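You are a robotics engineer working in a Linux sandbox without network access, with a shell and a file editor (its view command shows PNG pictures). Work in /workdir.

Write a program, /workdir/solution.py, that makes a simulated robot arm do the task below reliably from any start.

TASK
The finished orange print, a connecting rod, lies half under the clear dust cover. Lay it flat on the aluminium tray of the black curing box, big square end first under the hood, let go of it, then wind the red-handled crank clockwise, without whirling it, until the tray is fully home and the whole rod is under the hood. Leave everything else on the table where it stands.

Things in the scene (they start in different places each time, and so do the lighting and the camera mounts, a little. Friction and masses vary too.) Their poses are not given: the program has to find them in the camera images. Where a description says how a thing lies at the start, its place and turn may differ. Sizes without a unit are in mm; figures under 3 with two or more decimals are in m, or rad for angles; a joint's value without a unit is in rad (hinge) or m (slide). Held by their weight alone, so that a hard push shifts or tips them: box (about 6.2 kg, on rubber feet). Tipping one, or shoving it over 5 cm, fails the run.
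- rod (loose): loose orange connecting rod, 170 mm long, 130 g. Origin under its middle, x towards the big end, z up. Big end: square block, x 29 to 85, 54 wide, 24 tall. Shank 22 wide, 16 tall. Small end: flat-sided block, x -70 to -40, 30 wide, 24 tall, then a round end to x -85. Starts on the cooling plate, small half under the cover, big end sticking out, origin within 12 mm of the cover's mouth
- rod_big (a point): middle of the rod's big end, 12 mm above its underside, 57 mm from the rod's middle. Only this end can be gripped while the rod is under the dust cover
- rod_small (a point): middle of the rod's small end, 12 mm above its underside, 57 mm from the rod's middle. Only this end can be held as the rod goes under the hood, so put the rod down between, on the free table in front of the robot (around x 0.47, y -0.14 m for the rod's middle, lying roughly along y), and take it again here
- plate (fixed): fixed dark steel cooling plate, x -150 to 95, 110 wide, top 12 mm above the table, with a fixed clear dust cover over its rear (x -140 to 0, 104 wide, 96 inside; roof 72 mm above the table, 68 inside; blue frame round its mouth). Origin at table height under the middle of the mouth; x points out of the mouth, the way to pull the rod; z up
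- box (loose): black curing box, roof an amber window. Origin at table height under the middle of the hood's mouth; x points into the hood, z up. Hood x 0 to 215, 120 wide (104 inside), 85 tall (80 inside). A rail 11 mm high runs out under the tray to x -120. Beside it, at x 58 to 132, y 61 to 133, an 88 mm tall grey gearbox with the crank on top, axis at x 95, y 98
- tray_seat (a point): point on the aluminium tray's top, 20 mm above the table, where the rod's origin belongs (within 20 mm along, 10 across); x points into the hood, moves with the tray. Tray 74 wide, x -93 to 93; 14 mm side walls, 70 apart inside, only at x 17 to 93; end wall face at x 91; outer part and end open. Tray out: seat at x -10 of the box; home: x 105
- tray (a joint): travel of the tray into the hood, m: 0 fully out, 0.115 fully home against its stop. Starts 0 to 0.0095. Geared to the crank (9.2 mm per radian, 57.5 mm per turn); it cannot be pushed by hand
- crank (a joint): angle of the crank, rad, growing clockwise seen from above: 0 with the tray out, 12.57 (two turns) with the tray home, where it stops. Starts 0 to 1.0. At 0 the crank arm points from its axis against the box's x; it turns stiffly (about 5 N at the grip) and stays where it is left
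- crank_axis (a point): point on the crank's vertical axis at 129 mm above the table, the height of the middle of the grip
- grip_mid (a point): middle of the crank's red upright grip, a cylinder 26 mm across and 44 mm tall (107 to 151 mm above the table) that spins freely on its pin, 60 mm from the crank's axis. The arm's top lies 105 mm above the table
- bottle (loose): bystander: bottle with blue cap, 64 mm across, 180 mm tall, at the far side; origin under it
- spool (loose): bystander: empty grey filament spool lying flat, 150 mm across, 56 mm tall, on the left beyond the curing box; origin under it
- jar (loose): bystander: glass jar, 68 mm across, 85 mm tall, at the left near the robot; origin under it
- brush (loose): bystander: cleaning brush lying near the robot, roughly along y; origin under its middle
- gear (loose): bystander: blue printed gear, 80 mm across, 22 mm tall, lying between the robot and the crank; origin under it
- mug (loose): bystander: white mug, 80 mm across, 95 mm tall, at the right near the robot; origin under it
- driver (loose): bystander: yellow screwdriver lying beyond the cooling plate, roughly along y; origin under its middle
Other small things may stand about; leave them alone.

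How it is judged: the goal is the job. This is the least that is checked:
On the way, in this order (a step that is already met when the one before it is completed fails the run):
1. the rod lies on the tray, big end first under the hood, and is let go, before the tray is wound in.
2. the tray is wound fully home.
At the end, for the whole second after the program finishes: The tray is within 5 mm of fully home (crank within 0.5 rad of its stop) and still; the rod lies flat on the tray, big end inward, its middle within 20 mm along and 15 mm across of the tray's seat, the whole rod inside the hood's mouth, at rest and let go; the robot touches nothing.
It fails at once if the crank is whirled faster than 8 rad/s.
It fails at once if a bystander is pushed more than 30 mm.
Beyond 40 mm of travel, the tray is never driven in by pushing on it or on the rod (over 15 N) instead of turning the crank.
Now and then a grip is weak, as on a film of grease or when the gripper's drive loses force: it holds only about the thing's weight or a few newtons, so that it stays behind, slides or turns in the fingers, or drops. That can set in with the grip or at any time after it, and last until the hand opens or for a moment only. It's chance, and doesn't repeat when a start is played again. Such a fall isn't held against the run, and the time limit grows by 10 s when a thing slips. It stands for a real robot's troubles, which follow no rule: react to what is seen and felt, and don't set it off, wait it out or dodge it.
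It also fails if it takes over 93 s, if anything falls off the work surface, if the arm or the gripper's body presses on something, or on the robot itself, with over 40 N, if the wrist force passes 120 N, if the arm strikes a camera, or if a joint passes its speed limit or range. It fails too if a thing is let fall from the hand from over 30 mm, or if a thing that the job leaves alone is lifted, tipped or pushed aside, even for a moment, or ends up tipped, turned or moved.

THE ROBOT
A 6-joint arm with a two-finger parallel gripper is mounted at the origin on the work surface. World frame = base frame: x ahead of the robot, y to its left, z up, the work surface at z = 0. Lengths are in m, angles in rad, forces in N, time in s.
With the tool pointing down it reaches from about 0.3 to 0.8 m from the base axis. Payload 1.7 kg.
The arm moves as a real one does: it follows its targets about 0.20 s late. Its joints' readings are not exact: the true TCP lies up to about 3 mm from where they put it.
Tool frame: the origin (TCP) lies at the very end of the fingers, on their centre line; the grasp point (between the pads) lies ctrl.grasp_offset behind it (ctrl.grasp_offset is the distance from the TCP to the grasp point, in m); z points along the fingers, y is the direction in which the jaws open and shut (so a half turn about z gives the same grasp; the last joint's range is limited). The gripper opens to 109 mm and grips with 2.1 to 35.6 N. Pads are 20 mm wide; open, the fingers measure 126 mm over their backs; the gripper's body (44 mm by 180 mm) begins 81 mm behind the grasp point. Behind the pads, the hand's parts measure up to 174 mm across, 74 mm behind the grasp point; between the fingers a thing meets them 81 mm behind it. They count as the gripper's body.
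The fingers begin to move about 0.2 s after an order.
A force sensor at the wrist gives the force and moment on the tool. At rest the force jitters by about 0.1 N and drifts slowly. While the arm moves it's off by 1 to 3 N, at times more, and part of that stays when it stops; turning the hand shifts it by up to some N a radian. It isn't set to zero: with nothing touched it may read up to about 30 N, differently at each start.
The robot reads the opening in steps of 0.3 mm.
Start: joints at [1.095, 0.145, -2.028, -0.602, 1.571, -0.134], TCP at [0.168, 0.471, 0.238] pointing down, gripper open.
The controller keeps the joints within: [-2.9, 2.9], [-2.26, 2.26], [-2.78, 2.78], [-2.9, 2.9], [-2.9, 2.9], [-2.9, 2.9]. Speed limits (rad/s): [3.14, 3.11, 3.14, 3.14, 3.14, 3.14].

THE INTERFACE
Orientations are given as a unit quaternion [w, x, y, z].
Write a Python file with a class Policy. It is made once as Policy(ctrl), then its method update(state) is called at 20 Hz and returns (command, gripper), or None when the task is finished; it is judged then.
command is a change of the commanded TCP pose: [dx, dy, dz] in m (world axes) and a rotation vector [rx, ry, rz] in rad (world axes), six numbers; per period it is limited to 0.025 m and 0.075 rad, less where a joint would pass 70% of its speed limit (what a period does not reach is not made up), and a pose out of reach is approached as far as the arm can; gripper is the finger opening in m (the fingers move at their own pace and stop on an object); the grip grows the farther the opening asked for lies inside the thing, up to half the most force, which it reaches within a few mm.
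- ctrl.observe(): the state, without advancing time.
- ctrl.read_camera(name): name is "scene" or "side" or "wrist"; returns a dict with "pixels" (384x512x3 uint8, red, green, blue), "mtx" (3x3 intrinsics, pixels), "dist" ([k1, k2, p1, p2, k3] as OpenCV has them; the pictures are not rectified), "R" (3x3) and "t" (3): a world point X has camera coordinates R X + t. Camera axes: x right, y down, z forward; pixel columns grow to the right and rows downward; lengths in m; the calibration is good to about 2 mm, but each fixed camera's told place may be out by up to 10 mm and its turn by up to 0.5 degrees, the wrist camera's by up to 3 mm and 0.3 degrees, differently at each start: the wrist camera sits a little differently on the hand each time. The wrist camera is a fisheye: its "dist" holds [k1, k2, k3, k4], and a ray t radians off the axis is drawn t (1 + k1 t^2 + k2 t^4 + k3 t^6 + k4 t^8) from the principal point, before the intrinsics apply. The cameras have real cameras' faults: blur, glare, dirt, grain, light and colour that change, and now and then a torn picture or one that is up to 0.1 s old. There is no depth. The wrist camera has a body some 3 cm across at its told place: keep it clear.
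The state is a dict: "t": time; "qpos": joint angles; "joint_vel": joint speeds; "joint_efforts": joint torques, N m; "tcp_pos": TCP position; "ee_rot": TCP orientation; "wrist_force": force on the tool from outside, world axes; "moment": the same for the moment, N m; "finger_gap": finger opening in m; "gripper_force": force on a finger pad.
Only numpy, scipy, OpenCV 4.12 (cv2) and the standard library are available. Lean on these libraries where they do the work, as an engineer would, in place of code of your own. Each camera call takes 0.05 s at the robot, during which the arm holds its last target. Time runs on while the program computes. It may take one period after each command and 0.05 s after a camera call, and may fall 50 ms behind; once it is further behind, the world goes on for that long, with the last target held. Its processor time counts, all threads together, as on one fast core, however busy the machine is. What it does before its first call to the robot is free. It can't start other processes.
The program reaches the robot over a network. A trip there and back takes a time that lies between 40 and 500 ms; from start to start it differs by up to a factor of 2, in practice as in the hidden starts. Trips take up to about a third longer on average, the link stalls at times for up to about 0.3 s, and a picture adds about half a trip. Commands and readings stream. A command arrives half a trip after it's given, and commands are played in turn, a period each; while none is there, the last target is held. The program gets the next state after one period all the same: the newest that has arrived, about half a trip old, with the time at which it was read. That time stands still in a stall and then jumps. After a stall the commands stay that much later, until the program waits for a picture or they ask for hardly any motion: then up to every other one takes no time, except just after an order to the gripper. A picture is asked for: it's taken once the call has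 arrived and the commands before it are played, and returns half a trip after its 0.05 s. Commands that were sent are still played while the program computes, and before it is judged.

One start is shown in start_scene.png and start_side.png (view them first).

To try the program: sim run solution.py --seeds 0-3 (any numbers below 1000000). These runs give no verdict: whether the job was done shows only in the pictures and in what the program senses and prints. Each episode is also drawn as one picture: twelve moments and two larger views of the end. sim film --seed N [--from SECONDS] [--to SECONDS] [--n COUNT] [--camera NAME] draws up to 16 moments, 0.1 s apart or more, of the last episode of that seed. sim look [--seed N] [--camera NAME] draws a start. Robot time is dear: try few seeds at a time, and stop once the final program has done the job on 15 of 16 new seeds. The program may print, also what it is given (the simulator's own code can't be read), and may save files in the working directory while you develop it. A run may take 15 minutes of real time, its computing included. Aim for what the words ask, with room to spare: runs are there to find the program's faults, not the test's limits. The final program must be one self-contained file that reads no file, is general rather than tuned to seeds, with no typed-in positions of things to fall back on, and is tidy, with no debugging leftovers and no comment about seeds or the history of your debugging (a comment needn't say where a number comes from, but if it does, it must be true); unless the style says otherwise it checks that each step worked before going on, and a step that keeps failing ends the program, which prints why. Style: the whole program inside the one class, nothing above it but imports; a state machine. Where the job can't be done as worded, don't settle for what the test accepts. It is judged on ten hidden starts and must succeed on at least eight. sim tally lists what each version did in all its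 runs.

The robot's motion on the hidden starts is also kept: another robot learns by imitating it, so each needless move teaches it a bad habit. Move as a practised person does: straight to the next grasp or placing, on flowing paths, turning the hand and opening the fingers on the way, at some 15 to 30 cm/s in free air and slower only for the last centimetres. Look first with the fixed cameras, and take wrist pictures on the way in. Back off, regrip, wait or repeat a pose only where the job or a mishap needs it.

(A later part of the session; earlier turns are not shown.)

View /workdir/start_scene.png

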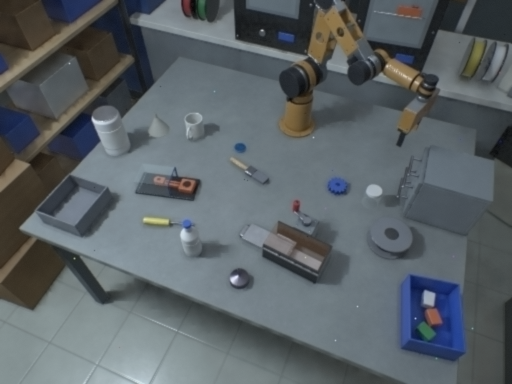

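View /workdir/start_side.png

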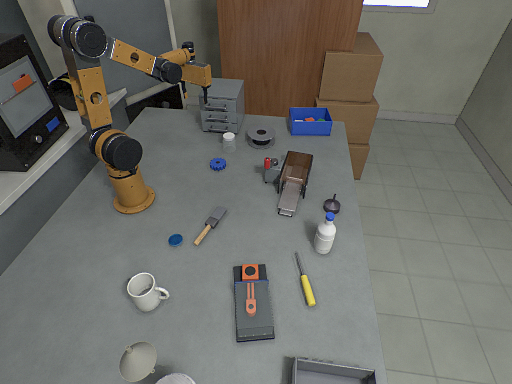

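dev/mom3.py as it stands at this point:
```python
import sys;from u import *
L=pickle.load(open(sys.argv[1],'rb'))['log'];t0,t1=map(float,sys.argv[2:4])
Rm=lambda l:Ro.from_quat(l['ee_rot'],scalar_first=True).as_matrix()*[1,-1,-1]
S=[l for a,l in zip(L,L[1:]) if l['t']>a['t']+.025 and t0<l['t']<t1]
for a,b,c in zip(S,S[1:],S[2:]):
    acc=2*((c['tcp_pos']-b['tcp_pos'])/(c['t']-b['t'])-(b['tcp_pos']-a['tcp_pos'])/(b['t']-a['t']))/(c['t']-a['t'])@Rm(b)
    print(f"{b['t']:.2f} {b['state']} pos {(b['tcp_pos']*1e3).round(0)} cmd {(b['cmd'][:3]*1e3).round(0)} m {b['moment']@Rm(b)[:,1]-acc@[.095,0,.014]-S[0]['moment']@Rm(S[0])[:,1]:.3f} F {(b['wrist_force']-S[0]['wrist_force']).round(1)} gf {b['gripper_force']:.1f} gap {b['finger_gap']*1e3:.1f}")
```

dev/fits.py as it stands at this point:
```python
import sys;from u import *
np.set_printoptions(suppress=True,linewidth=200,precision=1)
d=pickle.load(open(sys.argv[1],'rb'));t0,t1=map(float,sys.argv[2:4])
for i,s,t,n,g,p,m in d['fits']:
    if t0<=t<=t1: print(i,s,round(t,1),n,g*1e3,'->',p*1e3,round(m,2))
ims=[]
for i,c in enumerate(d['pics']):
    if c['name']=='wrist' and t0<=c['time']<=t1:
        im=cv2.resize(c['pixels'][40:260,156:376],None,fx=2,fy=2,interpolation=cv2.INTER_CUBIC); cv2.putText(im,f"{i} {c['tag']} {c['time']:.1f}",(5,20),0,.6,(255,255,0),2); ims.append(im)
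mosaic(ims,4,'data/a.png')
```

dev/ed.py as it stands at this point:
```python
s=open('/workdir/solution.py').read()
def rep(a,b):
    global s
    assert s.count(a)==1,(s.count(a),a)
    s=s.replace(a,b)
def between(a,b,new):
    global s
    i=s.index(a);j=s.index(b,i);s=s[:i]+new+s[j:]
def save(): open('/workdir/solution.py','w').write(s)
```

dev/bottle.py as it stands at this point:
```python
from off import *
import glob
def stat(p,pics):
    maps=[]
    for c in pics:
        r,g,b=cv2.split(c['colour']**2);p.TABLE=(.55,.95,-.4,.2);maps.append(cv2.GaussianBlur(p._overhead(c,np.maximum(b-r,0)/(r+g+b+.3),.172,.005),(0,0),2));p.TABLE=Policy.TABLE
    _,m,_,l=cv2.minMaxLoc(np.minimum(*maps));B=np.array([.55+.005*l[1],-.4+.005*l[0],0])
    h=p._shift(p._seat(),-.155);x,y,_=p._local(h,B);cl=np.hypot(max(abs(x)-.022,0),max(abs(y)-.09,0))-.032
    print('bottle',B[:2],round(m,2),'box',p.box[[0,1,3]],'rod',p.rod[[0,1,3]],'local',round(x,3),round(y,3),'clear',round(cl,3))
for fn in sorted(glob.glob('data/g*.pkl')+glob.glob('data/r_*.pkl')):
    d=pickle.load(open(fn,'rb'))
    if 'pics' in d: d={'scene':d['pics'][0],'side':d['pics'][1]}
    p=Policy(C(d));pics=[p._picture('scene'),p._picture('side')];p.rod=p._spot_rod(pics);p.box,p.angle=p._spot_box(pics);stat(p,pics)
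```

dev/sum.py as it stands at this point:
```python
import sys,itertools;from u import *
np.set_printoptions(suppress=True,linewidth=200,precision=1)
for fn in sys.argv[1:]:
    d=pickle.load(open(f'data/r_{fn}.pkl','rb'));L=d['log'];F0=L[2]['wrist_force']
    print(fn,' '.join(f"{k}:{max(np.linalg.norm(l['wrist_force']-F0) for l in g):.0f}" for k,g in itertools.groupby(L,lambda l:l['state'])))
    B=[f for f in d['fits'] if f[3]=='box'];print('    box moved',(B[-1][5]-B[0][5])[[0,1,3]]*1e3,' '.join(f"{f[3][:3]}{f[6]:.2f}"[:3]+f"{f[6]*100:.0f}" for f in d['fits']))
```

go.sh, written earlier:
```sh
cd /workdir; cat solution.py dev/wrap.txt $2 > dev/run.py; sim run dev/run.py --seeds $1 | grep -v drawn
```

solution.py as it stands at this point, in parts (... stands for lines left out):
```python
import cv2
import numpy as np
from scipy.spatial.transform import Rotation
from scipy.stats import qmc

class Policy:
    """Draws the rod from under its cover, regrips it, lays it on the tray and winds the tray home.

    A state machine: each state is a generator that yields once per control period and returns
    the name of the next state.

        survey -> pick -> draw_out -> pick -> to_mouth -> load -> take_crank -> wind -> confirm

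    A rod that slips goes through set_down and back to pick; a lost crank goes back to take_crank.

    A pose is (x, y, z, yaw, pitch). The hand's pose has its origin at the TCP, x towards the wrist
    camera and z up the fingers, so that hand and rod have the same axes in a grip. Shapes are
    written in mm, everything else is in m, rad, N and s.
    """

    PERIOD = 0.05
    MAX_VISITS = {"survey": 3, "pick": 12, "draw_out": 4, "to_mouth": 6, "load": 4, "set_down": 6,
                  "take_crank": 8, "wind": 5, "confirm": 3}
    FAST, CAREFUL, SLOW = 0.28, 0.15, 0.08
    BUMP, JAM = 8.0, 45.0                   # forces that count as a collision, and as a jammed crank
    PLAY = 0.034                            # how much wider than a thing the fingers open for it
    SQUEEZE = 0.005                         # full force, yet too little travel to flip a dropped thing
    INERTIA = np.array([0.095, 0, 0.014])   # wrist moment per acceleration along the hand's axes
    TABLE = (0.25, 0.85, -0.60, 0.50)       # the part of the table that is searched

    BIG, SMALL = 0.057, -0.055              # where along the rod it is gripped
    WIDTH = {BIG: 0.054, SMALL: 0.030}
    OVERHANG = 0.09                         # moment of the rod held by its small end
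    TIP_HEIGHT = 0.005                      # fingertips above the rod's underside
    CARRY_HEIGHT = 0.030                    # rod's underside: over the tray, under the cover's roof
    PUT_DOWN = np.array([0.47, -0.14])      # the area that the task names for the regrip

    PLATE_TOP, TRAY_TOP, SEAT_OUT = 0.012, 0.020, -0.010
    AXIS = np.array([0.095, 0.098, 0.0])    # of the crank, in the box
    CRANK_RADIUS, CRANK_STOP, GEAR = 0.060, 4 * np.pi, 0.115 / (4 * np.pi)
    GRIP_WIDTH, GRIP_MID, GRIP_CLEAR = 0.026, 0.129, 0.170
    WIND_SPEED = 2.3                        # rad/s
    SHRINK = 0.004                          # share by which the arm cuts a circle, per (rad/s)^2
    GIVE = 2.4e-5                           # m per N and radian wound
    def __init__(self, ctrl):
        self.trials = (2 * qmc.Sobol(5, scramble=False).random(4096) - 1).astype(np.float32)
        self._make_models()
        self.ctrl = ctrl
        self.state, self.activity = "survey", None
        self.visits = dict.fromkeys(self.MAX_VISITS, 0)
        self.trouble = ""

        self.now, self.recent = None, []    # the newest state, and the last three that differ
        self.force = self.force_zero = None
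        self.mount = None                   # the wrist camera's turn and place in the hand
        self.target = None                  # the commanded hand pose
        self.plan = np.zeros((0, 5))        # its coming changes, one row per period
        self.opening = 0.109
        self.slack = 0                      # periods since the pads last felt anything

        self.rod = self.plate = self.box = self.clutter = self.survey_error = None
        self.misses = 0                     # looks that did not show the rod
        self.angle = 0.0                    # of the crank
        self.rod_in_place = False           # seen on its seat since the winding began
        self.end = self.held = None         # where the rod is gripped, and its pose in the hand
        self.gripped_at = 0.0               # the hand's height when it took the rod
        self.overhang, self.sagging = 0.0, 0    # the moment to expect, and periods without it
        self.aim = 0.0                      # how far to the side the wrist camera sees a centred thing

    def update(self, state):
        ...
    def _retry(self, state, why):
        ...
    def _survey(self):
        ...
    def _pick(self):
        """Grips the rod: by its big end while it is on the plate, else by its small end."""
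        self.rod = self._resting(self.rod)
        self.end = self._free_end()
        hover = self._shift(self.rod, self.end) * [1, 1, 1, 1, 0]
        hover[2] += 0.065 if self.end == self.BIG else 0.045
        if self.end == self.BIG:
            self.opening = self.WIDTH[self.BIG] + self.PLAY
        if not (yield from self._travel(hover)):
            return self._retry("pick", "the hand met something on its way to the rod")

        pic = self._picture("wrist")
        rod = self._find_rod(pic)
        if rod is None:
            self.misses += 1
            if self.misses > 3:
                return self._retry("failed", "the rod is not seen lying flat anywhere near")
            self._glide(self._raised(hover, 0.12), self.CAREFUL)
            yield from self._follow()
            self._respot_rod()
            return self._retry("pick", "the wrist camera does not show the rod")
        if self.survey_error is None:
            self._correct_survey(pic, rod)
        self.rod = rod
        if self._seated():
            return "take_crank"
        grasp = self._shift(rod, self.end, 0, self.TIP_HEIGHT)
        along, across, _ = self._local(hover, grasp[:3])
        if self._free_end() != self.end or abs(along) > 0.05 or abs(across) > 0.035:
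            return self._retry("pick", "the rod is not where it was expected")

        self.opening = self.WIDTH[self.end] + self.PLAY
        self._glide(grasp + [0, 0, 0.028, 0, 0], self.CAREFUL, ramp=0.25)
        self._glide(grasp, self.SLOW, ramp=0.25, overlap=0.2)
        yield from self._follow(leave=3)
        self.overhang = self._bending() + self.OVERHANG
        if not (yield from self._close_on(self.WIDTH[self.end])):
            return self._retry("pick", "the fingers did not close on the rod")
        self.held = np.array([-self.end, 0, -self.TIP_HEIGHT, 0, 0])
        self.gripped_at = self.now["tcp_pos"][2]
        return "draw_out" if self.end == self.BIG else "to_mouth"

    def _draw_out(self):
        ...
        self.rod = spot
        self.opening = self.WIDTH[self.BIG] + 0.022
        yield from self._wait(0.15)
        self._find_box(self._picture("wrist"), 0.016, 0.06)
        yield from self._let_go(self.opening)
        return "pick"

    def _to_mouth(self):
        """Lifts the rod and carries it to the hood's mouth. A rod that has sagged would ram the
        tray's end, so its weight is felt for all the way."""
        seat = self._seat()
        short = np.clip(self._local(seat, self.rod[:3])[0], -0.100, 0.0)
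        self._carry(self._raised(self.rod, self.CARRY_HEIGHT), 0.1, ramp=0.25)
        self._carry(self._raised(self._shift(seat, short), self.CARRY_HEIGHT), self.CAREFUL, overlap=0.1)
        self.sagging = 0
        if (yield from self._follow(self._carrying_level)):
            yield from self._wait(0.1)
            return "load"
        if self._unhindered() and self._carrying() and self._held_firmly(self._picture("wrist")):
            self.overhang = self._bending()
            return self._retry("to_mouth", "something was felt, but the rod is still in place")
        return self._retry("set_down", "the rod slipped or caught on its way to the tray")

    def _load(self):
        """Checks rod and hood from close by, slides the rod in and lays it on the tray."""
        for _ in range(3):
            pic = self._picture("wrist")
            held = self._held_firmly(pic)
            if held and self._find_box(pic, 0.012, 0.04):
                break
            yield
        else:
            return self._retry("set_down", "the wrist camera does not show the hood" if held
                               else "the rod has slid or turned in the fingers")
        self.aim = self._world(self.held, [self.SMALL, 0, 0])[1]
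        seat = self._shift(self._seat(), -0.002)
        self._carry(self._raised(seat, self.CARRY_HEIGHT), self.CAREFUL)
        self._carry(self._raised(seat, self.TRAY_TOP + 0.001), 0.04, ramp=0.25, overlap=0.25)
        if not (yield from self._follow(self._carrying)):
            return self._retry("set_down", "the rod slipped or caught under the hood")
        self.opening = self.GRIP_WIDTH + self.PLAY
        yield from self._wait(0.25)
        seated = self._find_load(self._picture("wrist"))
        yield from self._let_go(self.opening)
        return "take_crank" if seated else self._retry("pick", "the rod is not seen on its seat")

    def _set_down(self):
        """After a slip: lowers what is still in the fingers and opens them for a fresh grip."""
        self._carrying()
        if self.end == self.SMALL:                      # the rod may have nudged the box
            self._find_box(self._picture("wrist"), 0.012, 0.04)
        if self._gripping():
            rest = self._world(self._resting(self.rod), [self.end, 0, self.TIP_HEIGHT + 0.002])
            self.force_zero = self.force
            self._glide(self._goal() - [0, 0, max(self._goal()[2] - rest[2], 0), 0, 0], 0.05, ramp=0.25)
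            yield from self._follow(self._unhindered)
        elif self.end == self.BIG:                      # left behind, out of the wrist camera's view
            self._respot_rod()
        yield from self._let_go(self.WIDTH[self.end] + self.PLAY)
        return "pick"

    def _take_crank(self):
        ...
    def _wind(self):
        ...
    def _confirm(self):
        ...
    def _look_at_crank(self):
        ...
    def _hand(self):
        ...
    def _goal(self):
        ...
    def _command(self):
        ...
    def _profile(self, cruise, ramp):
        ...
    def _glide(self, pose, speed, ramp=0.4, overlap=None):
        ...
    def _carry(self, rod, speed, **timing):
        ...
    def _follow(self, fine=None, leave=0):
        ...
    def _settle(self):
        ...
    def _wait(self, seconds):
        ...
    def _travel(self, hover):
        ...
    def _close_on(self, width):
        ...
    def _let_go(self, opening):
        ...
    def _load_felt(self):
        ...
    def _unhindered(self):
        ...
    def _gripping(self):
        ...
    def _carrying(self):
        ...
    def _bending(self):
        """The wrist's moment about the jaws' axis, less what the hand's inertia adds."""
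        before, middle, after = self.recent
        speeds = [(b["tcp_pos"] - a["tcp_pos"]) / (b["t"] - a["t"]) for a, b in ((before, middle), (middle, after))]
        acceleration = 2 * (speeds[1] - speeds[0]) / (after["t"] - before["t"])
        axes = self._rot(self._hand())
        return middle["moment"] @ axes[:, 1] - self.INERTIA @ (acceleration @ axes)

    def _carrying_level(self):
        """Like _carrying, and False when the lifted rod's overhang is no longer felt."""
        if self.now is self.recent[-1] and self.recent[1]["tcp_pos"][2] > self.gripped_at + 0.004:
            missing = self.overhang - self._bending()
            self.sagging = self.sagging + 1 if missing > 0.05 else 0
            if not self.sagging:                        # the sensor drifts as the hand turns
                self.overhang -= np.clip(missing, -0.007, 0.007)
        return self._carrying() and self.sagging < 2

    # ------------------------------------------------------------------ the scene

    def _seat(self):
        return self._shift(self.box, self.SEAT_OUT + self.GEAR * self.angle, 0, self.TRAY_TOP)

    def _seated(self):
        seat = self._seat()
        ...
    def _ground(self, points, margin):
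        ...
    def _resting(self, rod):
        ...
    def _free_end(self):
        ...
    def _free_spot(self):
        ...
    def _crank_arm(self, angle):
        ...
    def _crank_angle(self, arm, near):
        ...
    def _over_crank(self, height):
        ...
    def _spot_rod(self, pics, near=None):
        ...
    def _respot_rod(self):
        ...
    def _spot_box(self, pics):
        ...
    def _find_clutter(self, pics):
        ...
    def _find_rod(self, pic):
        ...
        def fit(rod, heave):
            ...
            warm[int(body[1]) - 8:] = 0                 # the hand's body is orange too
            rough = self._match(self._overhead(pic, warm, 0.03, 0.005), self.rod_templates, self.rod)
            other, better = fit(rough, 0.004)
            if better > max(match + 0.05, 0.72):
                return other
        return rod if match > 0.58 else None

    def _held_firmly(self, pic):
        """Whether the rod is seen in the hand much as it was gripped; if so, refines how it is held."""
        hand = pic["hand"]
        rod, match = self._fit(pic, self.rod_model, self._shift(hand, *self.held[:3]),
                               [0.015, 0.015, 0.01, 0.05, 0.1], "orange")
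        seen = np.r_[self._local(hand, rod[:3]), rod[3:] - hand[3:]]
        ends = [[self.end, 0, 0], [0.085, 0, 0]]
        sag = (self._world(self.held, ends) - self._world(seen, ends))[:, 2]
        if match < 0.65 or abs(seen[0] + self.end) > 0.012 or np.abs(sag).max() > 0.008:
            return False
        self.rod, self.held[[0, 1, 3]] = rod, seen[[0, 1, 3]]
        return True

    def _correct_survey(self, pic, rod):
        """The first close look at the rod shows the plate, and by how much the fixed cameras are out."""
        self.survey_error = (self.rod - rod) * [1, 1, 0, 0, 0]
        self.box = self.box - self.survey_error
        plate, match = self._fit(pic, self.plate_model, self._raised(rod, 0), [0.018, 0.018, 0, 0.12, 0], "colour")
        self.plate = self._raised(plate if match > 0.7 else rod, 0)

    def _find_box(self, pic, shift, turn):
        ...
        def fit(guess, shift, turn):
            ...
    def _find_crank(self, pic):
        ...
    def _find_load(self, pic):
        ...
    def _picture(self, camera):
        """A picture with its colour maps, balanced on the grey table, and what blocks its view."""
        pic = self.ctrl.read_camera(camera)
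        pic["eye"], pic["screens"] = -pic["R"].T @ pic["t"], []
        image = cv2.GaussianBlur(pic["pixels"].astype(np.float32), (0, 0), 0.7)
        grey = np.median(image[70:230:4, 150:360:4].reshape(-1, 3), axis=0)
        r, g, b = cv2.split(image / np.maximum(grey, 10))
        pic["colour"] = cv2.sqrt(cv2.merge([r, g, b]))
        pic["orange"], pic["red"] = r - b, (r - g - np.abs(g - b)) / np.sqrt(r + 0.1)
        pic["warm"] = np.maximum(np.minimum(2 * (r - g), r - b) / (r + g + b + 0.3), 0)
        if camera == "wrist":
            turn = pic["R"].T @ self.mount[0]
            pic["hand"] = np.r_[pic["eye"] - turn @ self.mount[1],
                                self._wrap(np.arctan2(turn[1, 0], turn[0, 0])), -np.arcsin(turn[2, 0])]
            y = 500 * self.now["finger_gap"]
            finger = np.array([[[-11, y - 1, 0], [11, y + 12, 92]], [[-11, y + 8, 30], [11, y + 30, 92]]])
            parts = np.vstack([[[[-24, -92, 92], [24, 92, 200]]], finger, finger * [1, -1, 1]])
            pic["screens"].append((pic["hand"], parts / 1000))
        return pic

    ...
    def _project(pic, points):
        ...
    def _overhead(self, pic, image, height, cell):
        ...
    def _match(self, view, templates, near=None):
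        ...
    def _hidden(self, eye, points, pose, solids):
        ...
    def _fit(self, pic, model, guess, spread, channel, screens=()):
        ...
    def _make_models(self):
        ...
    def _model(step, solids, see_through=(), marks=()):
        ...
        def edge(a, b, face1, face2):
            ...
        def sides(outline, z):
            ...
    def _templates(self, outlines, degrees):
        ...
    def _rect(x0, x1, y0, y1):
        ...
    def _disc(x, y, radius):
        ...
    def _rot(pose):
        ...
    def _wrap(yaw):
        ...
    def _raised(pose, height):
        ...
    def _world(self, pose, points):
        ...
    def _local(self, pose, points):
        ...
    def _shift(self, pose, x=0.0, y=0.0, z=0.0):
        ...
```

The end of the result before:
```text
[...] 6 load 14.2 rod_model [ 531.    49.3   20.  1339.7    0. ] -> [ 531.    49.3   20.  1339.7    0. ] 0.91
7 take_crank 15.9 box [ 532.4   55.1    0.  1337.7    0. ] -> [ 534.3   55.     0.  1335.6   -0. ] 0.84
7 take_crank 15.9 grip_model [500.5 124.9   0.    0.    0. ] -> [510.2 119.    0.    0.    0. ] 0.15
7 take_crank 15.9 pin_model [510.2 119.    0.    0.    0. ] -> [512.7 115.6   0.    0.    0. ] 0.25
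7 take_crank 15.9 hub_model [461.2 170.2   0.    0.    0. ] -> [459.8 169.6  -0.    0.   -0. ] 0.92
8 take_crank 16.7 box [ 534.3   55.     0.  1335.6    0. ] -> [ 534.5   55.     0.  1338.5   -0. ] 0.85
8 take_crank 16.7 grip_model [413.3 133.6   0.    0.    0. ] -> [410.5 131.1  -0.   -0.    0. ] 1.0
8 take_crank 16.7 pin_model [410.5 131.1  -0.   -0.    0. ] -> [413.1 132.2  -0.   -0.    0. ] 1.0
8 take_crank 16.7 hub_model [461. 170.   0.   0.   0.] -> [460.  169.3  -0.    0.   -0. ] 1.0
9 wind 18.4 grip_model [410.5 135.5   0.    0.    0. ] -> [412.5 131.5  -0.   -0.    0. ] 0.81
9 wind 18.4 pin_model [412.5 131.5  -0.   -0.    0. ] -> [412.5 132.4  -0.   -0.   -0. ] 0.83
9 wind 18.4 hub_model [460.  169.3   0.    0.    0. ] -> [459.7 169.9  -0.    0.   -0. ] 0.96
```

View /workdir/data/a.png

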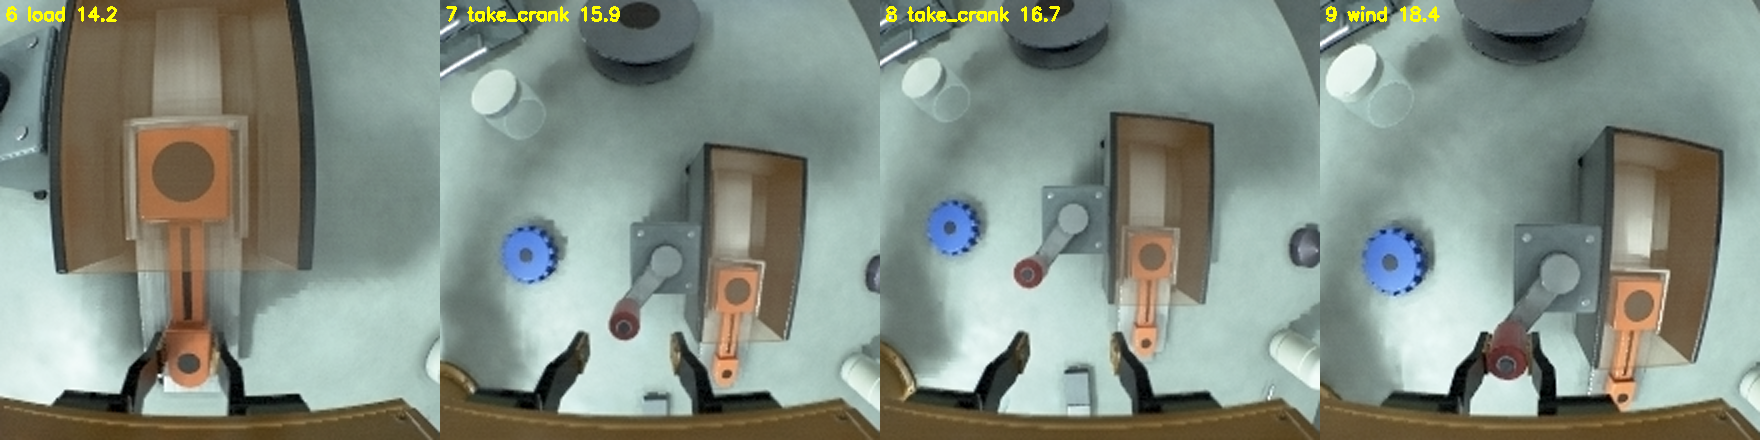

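```bash
cd /workdir; python3 dev/mom3.py data/r_1405.pkl 10.9 12.6; python3 dev/fits.py data/r_1405.pkl 8 16
```

View /workdir/data/a.png

```text
10.99 pick pos [ 557. -184.   19.] cmd [ 557. -185.    5.] m 0.012 F [-0.4 -0.4  0.5] gf 0.0 gap 64.2
11.05 pick pos [ 557. -184.   15.] cmd [ 557. -185.    5.] m -0.016 F [-1.3 -0.9  0.4] gf 0.0 gap 63.9
11.09 pick pos [ 557. -184.   12.] cmd [ 557. -185.    5.] m -0.005 F [-1.1 -0.5  1.4] gf 0.0 gap 63.9
11.14 pick pos [ 557. -184.    9.] cmd [ 557. -185.    5.] m 0.006 F [-0.  -0.6  1.4] gf 0.0 gap 63.9
11.20 pick pos [ 557. -184.    7.] cmd [ 557. -185.    5.] m -0.009 F [-0.7 -0.6  0.5] gf 0.0 gap 63.9
11.25 pick pos [ 557. -184.    6.] cmd [ 557. -185.    5.] m -0.010 F [-0.9 -0.8  0.5] gf 0.0 gap 63.7
11.29 pick pos [ 557. -184.    6.] cmd [ 557. -185.    5.] m -0.014 F [-0.8 -1.   0.6] gf 0.0 gap 60.5
11.35 pick pos [ 557. -184.    6.] cmd [ 557. -185.    5.] m -0.005 F [-0.9 -0.9  1. ] gf 0.0 gap 53.2
11.39 pick pos [ 558. -185.    6.] cmd [ 557. -185.    5.] m -0.012 F [-0.9 -0.6  0.7] gf 0.0 gap 46.9
11.44 pick pos [ 558. -185.    7.] cmd [ 557. -185.    5.] m -0.015 F [-1.1 -0.8  0.8] gf 0.0 gap 39.3
11.49 pick pos [ 558. -185.    7.] cmd [ 557. -185.    5.] m 0.068 F [ 0.6 -1.1  0.4] gf 0.8 gap 31.4
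11.54 pick pos [ 558. -185.    7.] cmd [ 557. -185.    5.] m -0.091 F [-1.6 -0.5  2.2] gf 17.7 gap 29.9
11.59 to_mouth pos [ 558. -185.    7.] cmd [ 557. -185.    5.] m -0.090 F [-1.3 -0.5  2.7] gf 17.7 gap 29.9
11.64 to_mouth pos [ 558. -185.    7.] cmd [ 557. -185.    7.] m -0.106 F [-1.5 -0.4  3.2] gf 17.7 gap 29.9
11.70 to_mouth pos [ 558. -185.    7.] cmd [ 557. -185.   10.] m -0.103 F [-1.4 -0.4  4. ] gf 17.7 gap 29.9
11.75 to_mouth pos [ 558. -185.    7.] cmd [ 557. -185.   15.] m -0.111 F [-1.7 -0.5  4.2] gf 17.7 gap 29.9
11.79 to_mouth pos [ 558. -185.    7.] cmd [ 557. -185.   20.] m -0.114 F [-1.4 -0.4  3.9] gf 17.7 gap 29.9
11.85 to_mouth pos [ 558. -185.    7.] cmd [ 557. -185.   25.] m -0.117 F [-1.6 -0.6  4. ] gf 17.7 gap 29.9
11.89 to_mouth pos [ 558. -185.    7.] cmd [ 557. -185.   30.] m -0.037 F [-1.1 -0.4 -1. ] gf 17.8 gap 29.9
11.94 to_mouth pos [ 558. -185.    8.] cmd [ 557. -185.   33.] m 0.086 F [-0.9 -1.1 -2.1] gf 17.8 gap 29.9
11.99 to_mouth pos [ 558. -185.   11.] cmd [ 557. -185.   35.] m 0.094 F [-0.6 -1.1 -2. ] gf 17.8 gap 29.9
12.04 to_mouth pos [ 558. -185.   16.] cmd [ 558. -184.   35.] m -0.016 F [-0.4 -0.5 -0.4] gf 17.8 gap 29.9
12.10 to_mouth pos [ 559. -185.   22.] cmd [ 559. -182.   35.] m 0.093 F [-0.1 -1.4 -0.9] gf 17.8 gap 29.9
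12.14 to_mouth pos [ 559. -186.   27.] cmd [ 561. -179.   35.] m 0.078 F [-0.2 -1.4 -0.5] gf 17.8 gap 29.9
12.19 to_mouth pos [ 560. -186.   31.] cmd [ 564. -175.   35.] m 0.098 F [-0.2 -1.6 -0. ] gf 17.8 gap 29.9
12.25 to_mouth pos [ 560. -186.   34.] cmd [ 568. -170.   35.] m 0.080 F [-0.8 -1.3  0. ] gf 17.8 gap 29.9
12.30 to_mouth pos [ 559. -185.   36.] cmd [ 572. -164.   35.] m 0.100 F [-0.8 -2.  -0.9] gf 17.8 gap 29.9
12.34 to_mouth pos [ 559. -185.   36.] cmd [ 576. -158.   35.] m 0.091 F [-0.1 -1.9 -0.6] gf 17.8 gap 29.9
12.40 to_mouth pos [ 559. -181.   35.] cmd [ 580. -152.   35.] m 0.092 F [-1.8 -1.8 -0.3] gf 17.8 gap 29.9
12.44 to_mouth pos [ 560. -178.   35.] cmd [ 584. -146.   35.] m 0.107 F [-1.9 -1.6 -1. ] gf 17.8 gap 29.9
12.50 to_mouth pos [ 564. -173.   36.] cmd [ 588. -140.   35.] m 0.112 F [-1.9 -1.5 -0.3] gf 17.8 gap 29.9
12.55 to_mouth pos [ 569. -168.   37.] cmd [ 593. -134.   35.] m 0.101 F [-1.8 -1.9 -0.7] gf 17.8 gap 29.9
4 set_down 8.6 rod_model [ 555.  -120.     0.  1570.8    0. ] -> [ 557.5 -114.8   -0.  1633.2   -0. ] 0.57
4 set_down 8.6 rod_model [ 555.  -120.     0.  1570.8    0. ] -> [ 549.7 -109.7   -0.  1649.2   -0. ] 0.98
5 pick 10.3 rod_model [ 550.8 -127.     0.  1649.2    0. ] -> [ 553.2 -130.1   -0.  1645.    -0. ] 0.94
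5 pick 10.3 rod_model [ 553.2 -130.1    0.  1645.     0. ] -> [ 553.2 -130.1   -0.  1645.    -0. ] 0.95
6 to_mouth 14.0 rod_model [ 620.4  -51.8   33.9 1491.5   15.9] -> [ 618.   -54.7   23.8 1501.9  143.8] 0.93
7 set_down 14.0 box [ 684.5  117.1    0.  1395.4   -0. ] -> [ 696.6  139.7    0.  1482.7   -0. ] 0.88
```

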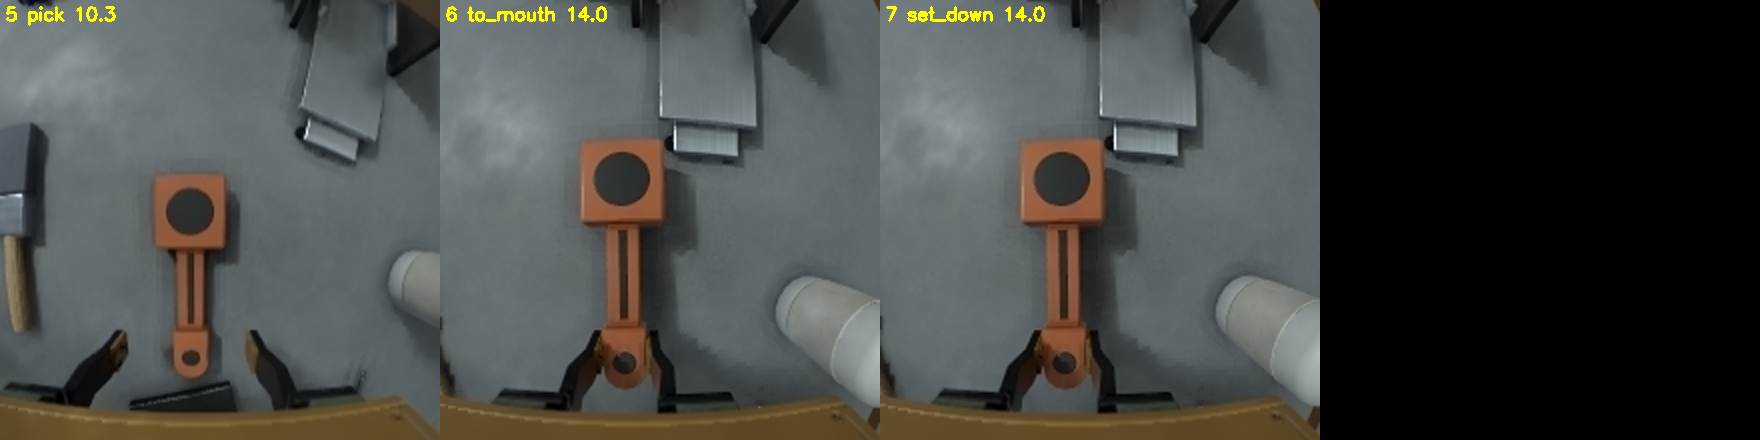

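```bash
cd /workdir/dev; python3 - <<'E'
from ed import *
between("    def _to_mouth","        self.aim =",'''    def _lift(self):
        """Lifts the rod by its small end and checks it: one that has sagged would ram the tray."""
        self._carry(self._raised(self.rod, self.CARRY_HEIGHT), self.CAREFUL, ramp=0.25)
        if (yield from self._follow(self._carrying)):
            yield from self._wait(0.15)
            self.overhang = self._bending()
            if self._check_hold():
                return "to_mouth"
        return self._retry("set_down", "the rod has slid or turned in the fingers")

    def _to_mouth(self):
        """Carries the rod to the hood's mouth, feeling for its weight all the way."""
        seat = self._seat()
        short = np.clip(self._local(seat, self.rod[:3])[0], -0.100, 0.0)
        self._carry(self._raised(self._shift(seat, short), self.CARRY_HEIGHT), self.CAREFUL, ramp=0.3)
        self.sagged = False
        if (yield from self._follow(self._carrying_level)):
            return "load"
        return self._retry("lift" if self.sagged else "set_down", "the rod slipped or caught on its way to the tray")

    def _load(self):
        """Checks rod and hood from close by, slides the rod in and lays it on the tray."""
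        yield from self._wait(0.1)
        pic = self._check_hold()
        if not pic:
            return self._retry("set_down", "the rod has slid or turned in the fingers")
        if not self._find_box(pic, 0.012, 0.04):
            return self._retry("load", "the wrist camera does not show the hood")
''')
between("    def _held_firmly","    def _correct_survey",'''    def _check_hold(self):
        """A wrist picture that shows the rod in the hand much as it was gripped, or None.
        Refines how it is held."""
        ends = [[self.SMALL, 0, 0], [0.085, 0, 0]]
        for _ in range(2):
            pic = self._picture("wrist")
            hand = pic["hand"]
            rod, match = self._fit(pic, self.rod_model, self._shift(hand, *self.held[:3]),
                                   [0.015, 0.015, 0.01, 0.05, 0.1], "orange")
            seen = np.r_[self._local(hand, rod[:3]), rod[3:] - hand[3:]]
            sag = (self._world(self.held, ends) - self._world(seen, ends))[:, 2]
            if match > 0.6 and abs(seen[0] + self.SMALL) < 0.012 and np.abs(sag).max() < 0.008:
                self.rod, self.held[[0, 1, 3]] = rod, seen[[0, 1, 3]]
                return pic
        return None

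''')
between("    def _carrying_level","    # ------------------------------------------------------------------ the scene",'''    def _carrying_level(self):
        """Like _carrying, and False when the rod's overhang is no longer felt."""
        missing = self.overhang - self._bending()
        self.overhang -= np.clip(missing, -0.007, 0.007)    # the sensor drifts as the hand turns
        self.sagged = missing > 0.06
        return self._carrying() and not self.sagged

''')
rep("""        yield from self._follow(leave=3)
        self.overhang = self._bending() + self.OVERHANG
""","")
rep("""        self.gripped_at = self.now["tcp_pos"][2]\n""","")
rep('''self.BIG else "to_mouth"''','''self.BIG else "lift"''')
rep("""        self.gripped_at = 0.0               # the hand's height when it took the rod
        self.overhang, self.sagging = 0.0, 0    # the moment to expect, and periods without it
""","""        self.overhang = 0.0                 # the wrist's moment while the rod is held level
        self.sagged = False
""")
rep("    OVERHANG = 0.09                         # moment of the rod held by its small end\n","")
rep('''"to_mouth": 6, "load": 4, "set_down": 6,
                  "take_crank"''','''"lift": 7, "to_mouth": 6, "load": 6,
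                  "set_down": 6, "take_crank"''')
rep("survey -> pick -> draw_out -> pick -> to_mouth -> load -> take_crank -> wind -> confirm","survey -> pick -> draw_out -> pick -> lift -> to_mouth -> load\n               -> take_crank -> wind -> confirm")
rep("0, 0], 0.05, ramp=0.25)","0, 0], 0.035, ramp=0.25)")
rep("(r - g - np.abs(g - b)) / np.sqrt(r + 0.1)","(r - g - 2 * np.maximum(g - b, 0)) / np.sqrt(r + 0.1)")
save()
E
cd ..; python3 dev/bottle.py | tail -n +9 | sort -k1,1 | awk '{print}' | cut -c1-140; bash dev/go.sh 16-21| sed 's/  peaks.*limit)://'
```

```text
bottle [ 0.75 -0.1 ] 0.1 box [0.578 0.138 1.324] rod [ 0.511 -0.299  1.701] local -0.032 -0.225 clear 0.103
bottle [ 0.775 -0.14 ] 0.1 box [0.592 0.15  1.371] rod [ 0.516 -0.397  1.225] local -0.087 -0.237 clear 0.129
bottle [ 0.785 -0.095] 0.1 box [0.684 0.134 1.395] rod [ 0.572 -0.326  1.891] local -0.049 -0.14 clear 0.025
bottle [ 0.785 -0.12 ] 0.09 box [0.526 0.059 1.328] rod [ 0.567 -0.34   1.455] local 0.047 -0.295 clear 0.174
bottle [ 0.785 -0.15 ] 0.13 box [0.667 0.159 1.342] rod [ 0.535 -0.33   1.641] local -0.114 -0.185 clear 0.101
bottle [ 0.79  -0.165] 0.12 box [0.651 0.123 1.792] rod [ 0.5   -0.333  1.575] local -0.15 -0.072 clear 0.096
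bottle [ 0.8   -0.105] 0.04 box [0.574 0.176 1.714] rod [ 0.591 -0.379  1.511] local -0.147 -0.184 clear 0.124
bottle [ 0.805 -0.075] 0.13 box [0.667 0.134 1.765] rod [ 0.515 -0.395  1.48 ] local -0.073 -0.095 clear 0.019
bottle [ 0.805 -0.08 ] 0.11 box [0.572 0.061 1.715] rod [ 0.538 -0.311  1.679] local -0.008 -0.21 clear 0.088
bottle [ 0.805 -0.1  ] 0.13 box [0.624 0.113 1.45 ] rod [ 0.522 -0.287  1.751] local -0.027 -0.205 clear 0.083
bottle [ 0.815 -0.125] 0.09 box [0.566 0.134 1.412] rod [ 0.531 -0.37   1.466] local -0.052 -0.287 clear 0.167
bottle [ 0.815 -0.125] 0.09 box [0.662 0.06  1.366] rod [ 0.605 -0.328  1.474] local 0.011 -0.187 clear 0.065
bottle [ 0.82  -0.065] 0.09 box [0.615 0.13  1.436] rod [ 0.541 -0.272  1.532] local -0.002 -0.23 clear 0.108
bottle [ 0.83 -0.14] 0.08 box [0.611 0.056 1.62 ] rod [ 0.509 -0.373  1.304] local -0.045 -0.209 clear 0.089
bottle [ 0.835 -0.1  ] 0.09 box [0.593 0.095 1.51 ] rod [ 0.582 -0.313  1.471] local -0.015 -0.253 clear 0.131
bottle [ 0.835 -0.13 ] 0.09 box [0.668 0.134 1.453] rod [ 0.434 -0.332  1.217] local -0.082 -0.196 clear 0.09
seed 16: ran (26.84 s, 0.1 s of it while the program computed)
 {'wrist_N': 28.94, 'joint_speed': 0.32}
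  printed:
    Done: the rod is under the hood and the tray is home.
    survey@0.0 pick@0.4 draw_out@5.8 pick@8.5 lift@10.9 to_mouth@11.5 load@13.1 take_crank@15.0 wind@17.6 confirm@24.5 done@25.4
    angle-stop -0.002 rod-seat [-0.0001 -0.0032  0.    ] aim 0.0001
    /workdir/data/r_1358.pkl
seed 17: ran (26.61 s, 0.07 s of it while the program computed)
 {'wrist_N': 31.16, 'joint_speed': 0.29}
  printed:
    Done: the rod is under the hood and the tray is home.
    survey@0.0 pick@0.4 draw_out@5.8 pick@8.3 lift@10.7 to_mouth@11.2 load@12.8 take_crank@14.7 wind@17.4 confirm@24.2 done@25.1
    angle-stop 0.013 rod-seat [-0.0001 -0.0036  0.    ] aim -0.0001
    /workdir/data/r_1230.pkl
seed 18: ran (27.16 s, 0.06 s of it while the program computed)
 {'wrist_N': 18.82, 'joint_speed': 0.27}
  printed:
    Done: the rod is under the hood and the tray is home.
    survey@0.0 pick@0.4 draw_out@6.3 pick@8.9 lift@11.4 to_mouth@11.9 load@13.6 take_crank@15.5 wind@18.3 confirm@24.8 done@25.7
    angle-stop -0.006 rod-seat [ 0.0004 -0.0037  0.    ] aim -0.0008
    /workdir/data/r_1389.pkl
seed 19: ran (27.57 s, 0.12 s of it while the program computed)
 {'wrist_N': 29.52, 'joint_speed': 0.3}
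  printed:
    Done: the rod is under the hood and the tray is home.
    survey@0.0 pick@0.5 draw_out@6.2 pick@8.9 lift@11.3 to_mouth@11.8 load@13.9 take_crank@15.9 wind@18.6 confirm@25.3 done@26.1
    angle-stop -0.027 rod-seat [-0.0003 -0.0031  0.    ] aim 0.0011
    /workdir/data/r_1361.pkl
seed 20: ran (26.67 s, 0.11 s of it while the program computed)
 {'wrist_N': 31.82, 'joint_speed': 0.3}
  printed:
    Done: the rod is under the hood and the tray is home.
    survey@0.0 pick@0.4 draw_out@6.0 pick@8.5 lift@10.9 to_mouth@11.5 load@12.9 take_crank@14.9 wind@17.6 confirm@24.3 done@25.2
    angle-stop 0.014 rod-seat [ 0.     -0.0019  0.    ] aim -0.0007
    /workdir/data/r_1281.pkl
seed 21: ran (26.91 s)
 {'wrist_N': 17.75, 'joint_speed': 0.25}
  printed:
    Done: the rod is under the hood and the tray is home.
    survey@0.0 pick@0.4 draw_out@5.9 pick@8.5 lift@10.8 to_mouth@11.4 load@13.4 take_crank@15.3 wind@18.1 confirm@24.6 done@25.4
    angle-stop -0.016 rod-seat [ 0.0003 -0.0023  0.    ] aim -0.0006
    /workdir/data/r_1094.pkl
6 run
```

```bash
cd /workdir; cat > dev/mc.py <<'E'
import numpy as np
r=np.random.default_rng(0);N=200000
bx,by,a=r.uniform(.52,.69,N),r.uniform(.05,.18,N),r.uniform(1.31,1.83,N);B=np.c_[r.uniform(.74,.84,N),r.uniform(-.17,-.06,N)]
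d=B-np.c_[bx,by];X=d[:,0]*np.cos(a)+d[:,1]*np.sin(a);Y=-d[:,0]*np.sin(a)+d[:,1]*np.cos(a)
def cl(short,lat,phi):
    o=[]
    for s in np.linspace(1,0,6):
        f=phi*s;hx=-.005+short*s+.057-.112*np.cos(f);hy=lat*s-.112*np.sin(f);x=(X-hx)*np.cos(f)+(Y-hy)*np.sin(f);y=-(X-hx)*np.sin(f)+(Y-hy)*np.cos(f)
        o.append(np.hypot(np.maximum(abs(x)-.022,0),np.maximum(abs(y)-.09,0))-.032)
    return np.min(o,0)
for c in [(-.1,0,0),(-.085,0,0),(-.085,0,-.2),(-.08,.0,.0),(-.085,.008,-.15)]:
    k=cl(*c);print(c,(k<0).mean(),(k<.008).mean())
k=np.max([cl(*c) for c in [(-.085,0,0),(-.085,0,-.2)]],0);print((k<0).mean())
E
python3 dev/mc.py; python3 dev/sum.py 1358 1230 1389 1361 1281 1094; for f in 1358 1361; do python3 dev/fits.py data/r_$f.pkl 8 16;done
```

```text
(-0.1, 0, 0) 0.04884 0.067505
(-0.085, 0, 0) 0.03401 0.04861
(-0.085, 0, -0.2) 0.023465 0.03489
(-0.08, 0.0, 0.0) 0.029705 0.04284
(-0.085, 0.008, -0.15) 0.02122 0.03163
0.019065
1358 survey:0 pick:3 draw_out:4 pick:2 lift:4 to_mouth:2 load:3 take_crank:6 wind:31 confirm:1 done:1
    box moved [ 1.8 -0.1  4. ] rod70 rod98 hoo77 gri100 hoo98 gri100 rod98 rod98 pla99 box86 rod88 rod88 rod92 rod93 box74 rod91 rod91 box79 gri100 pin100 hub100 gri100 pin100 hub96 box80 gri100 pin79 hub100 rod86 rod86
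1230 survey:0 pick:3 draw_out:3 pick:2 lift:3 to_mouth:3 load:3 take_crank:3 wind:33 confirm:2 done:1
    box moved [  1.6   0.3 -11.9] rod73 rod83 hoo78 gri100 hoo91 gri98 rod94 rod94 pla100 box80 rod91 rod91 rod93 rod93 box79 rod88 rod88 box75 gri100 pin100 hub92 gri100 pin79 hub96 box81 gri100 pin71 hub96 rod79 rod79 rod79 rod79
1389 survey:0 pick:2 draw_out:4 pick:2 lift:3 to_mouth:3 load:3 take_crank:10 wind:18 confirm:1 done:1
    box moved [ 1.6 -1.1  1.7] rod71 rod93 hoo81 gri63 hoo88 gri100 rod96 rod95 pla98 box88 rod91 rod91 rod92 rod92 box73 rod93 rod93 box73 gri100 pin100 hub92 gri100 pin100 hub67 box75 gri100 pin62 hub100 rod81 rod81
1361 survey:0 pick:3 draw_out:4 pick:2 lift:3 to_mouth:3 load:4 take_crank:7 wind:30 confirm:2 done:0
    box moved [1.2 0.4 0.2] rod71 rod91 hoo79 gri100 hoo97 gri100 rod100 rod99 pla94 box100 rod93 rod93 rod93 rod93 box76 rod88 rod88 box81 gri100 pin88 hub100 gri87 pin100 hub96 box79 gri96 pin71 hub100 rod87 rod87
1281 survey:0 pick:3 draw_out:4 pick:2 lift:4 to_mouth:3 load:3 take_crank:3 wind:34 confirm:1 done:0
    box moved [ 1.4 -0.1 10.7] rod66 rod95 hoo87 gri100 hoo96 gri100 rod97 rod97 pla93 box84 rod91 rod91 rod92 rod92 box78 rod92 rod92 box89 gri100 pin100 hub96 gri100 pin100 hub100 box87 gri100 pin100 hub83 rod84 rod84
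1094 survey:0 pick:3 draw_out:4 pick:3 lift:3 to_mouth:2 load:4 take_crank:13 wind:20 confirm:2 done:1
    box moved [ 3.7 -0.2 -9.3] rod74 rod87 hoo78 gri100 hoo94 gri93 rod98 rod98 pla100 box99 rod95 rod95 rod93 rod92 box75 rod87 rod87 box89 gri100 pin100 hub88 gri100 pin62 hub100 box86 gri100 pin67 hub92 rod73 rod74 rod22 rod22
3 draw_out 8.1 box [ 619.   131.     0.  1492.1    0. ] -> [ 619.4  136.4    0.  1493.9    0. ] 0.86
4 pick 9.5 rod_model [ 506.  -120.     0.  1673.9    0. ] -> [ 505.6 -117.8    0.  1669.4    0. ] 0.88
4 pick 9.5 rod_model [ 505.6 -117.8    0.  1669.4    0. ] -> [ 505.6 -117.8    0.  1669.4    0. ] 0.88
5 lift 11.5 rod_model [ 508.3 -118.6   30.5 1669.2    2.6] -> [ 507.9 -117.8   30.7 1672.2   26.9] 0.92
6 load 13.2 rod_model [ 606.6   22.8   31.7 1500.3   -1.5] -> [ 606.7   22.9   31.7 1503.    19.2] 0.93
6 load 13.2 box [ 619.4  136.4    0.  1493.9    0. ] -> [ 619.1  137.4    0.  1493.7   -0. ] 0.74
7 load 14.8 rod_model [ 618.5  129.    20.  1493.7    0. ] -> [ 618.1  127.2   20.  1493.5    0. ] 0.91
7 load 14.8 rod_model [ 618.1  127.2   20.  1493.5    0. ] -> [ 618.1  127.1   20.  1493.4    0. ] 0.91
3 draw_out 8.7 box [ 559.1  186.8    0.  1344.1   -0. ] -> [ 562.7  186.8   -0.  1349.6   -0. ] 1.0
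4 pick 10.0 rod_model [ 474.  -144.     0.  1440.5    0. ] -> [ 472.5 -142.     0.  1441.5   -0. ] 0.93
4 pick 10.0 rod_model [ 472.5 -142.     0.  1441.5    0. ] -> [ 472.5 -142.     0.  1441.5   -0. ] 0.93
5 lift 11.8 rod_model [ 475.1 -143.1   29.5 1441.4    1. ] -> [ 474.4 -142.8   28.4 1435.4   17. ] 0.93
6 load 14.0 rod_model [ 537.6   79.5   32.4 1359.9   -2.2] -> [ 537.7   79.5   31.1 1354.3   16.3] 0.93
6 load 14.0 box [ 562.7  186.8    0.  1349.6    0. ] -> [ 562.7  187.6    0.  1345.3   -0. ] 0.76
7 load 15.7 rod_model [ 561.3  181.5   20.  1345.3    0. ] -> [ 560.6  179.6   20.  1344.    -0. ] 0.88
7 load 15.7 rod_model [ 560.6  179.6   20.  1344.     0. ] -> [ 560.6  179.6   20.  1344.1   -0. ] 0.88
```

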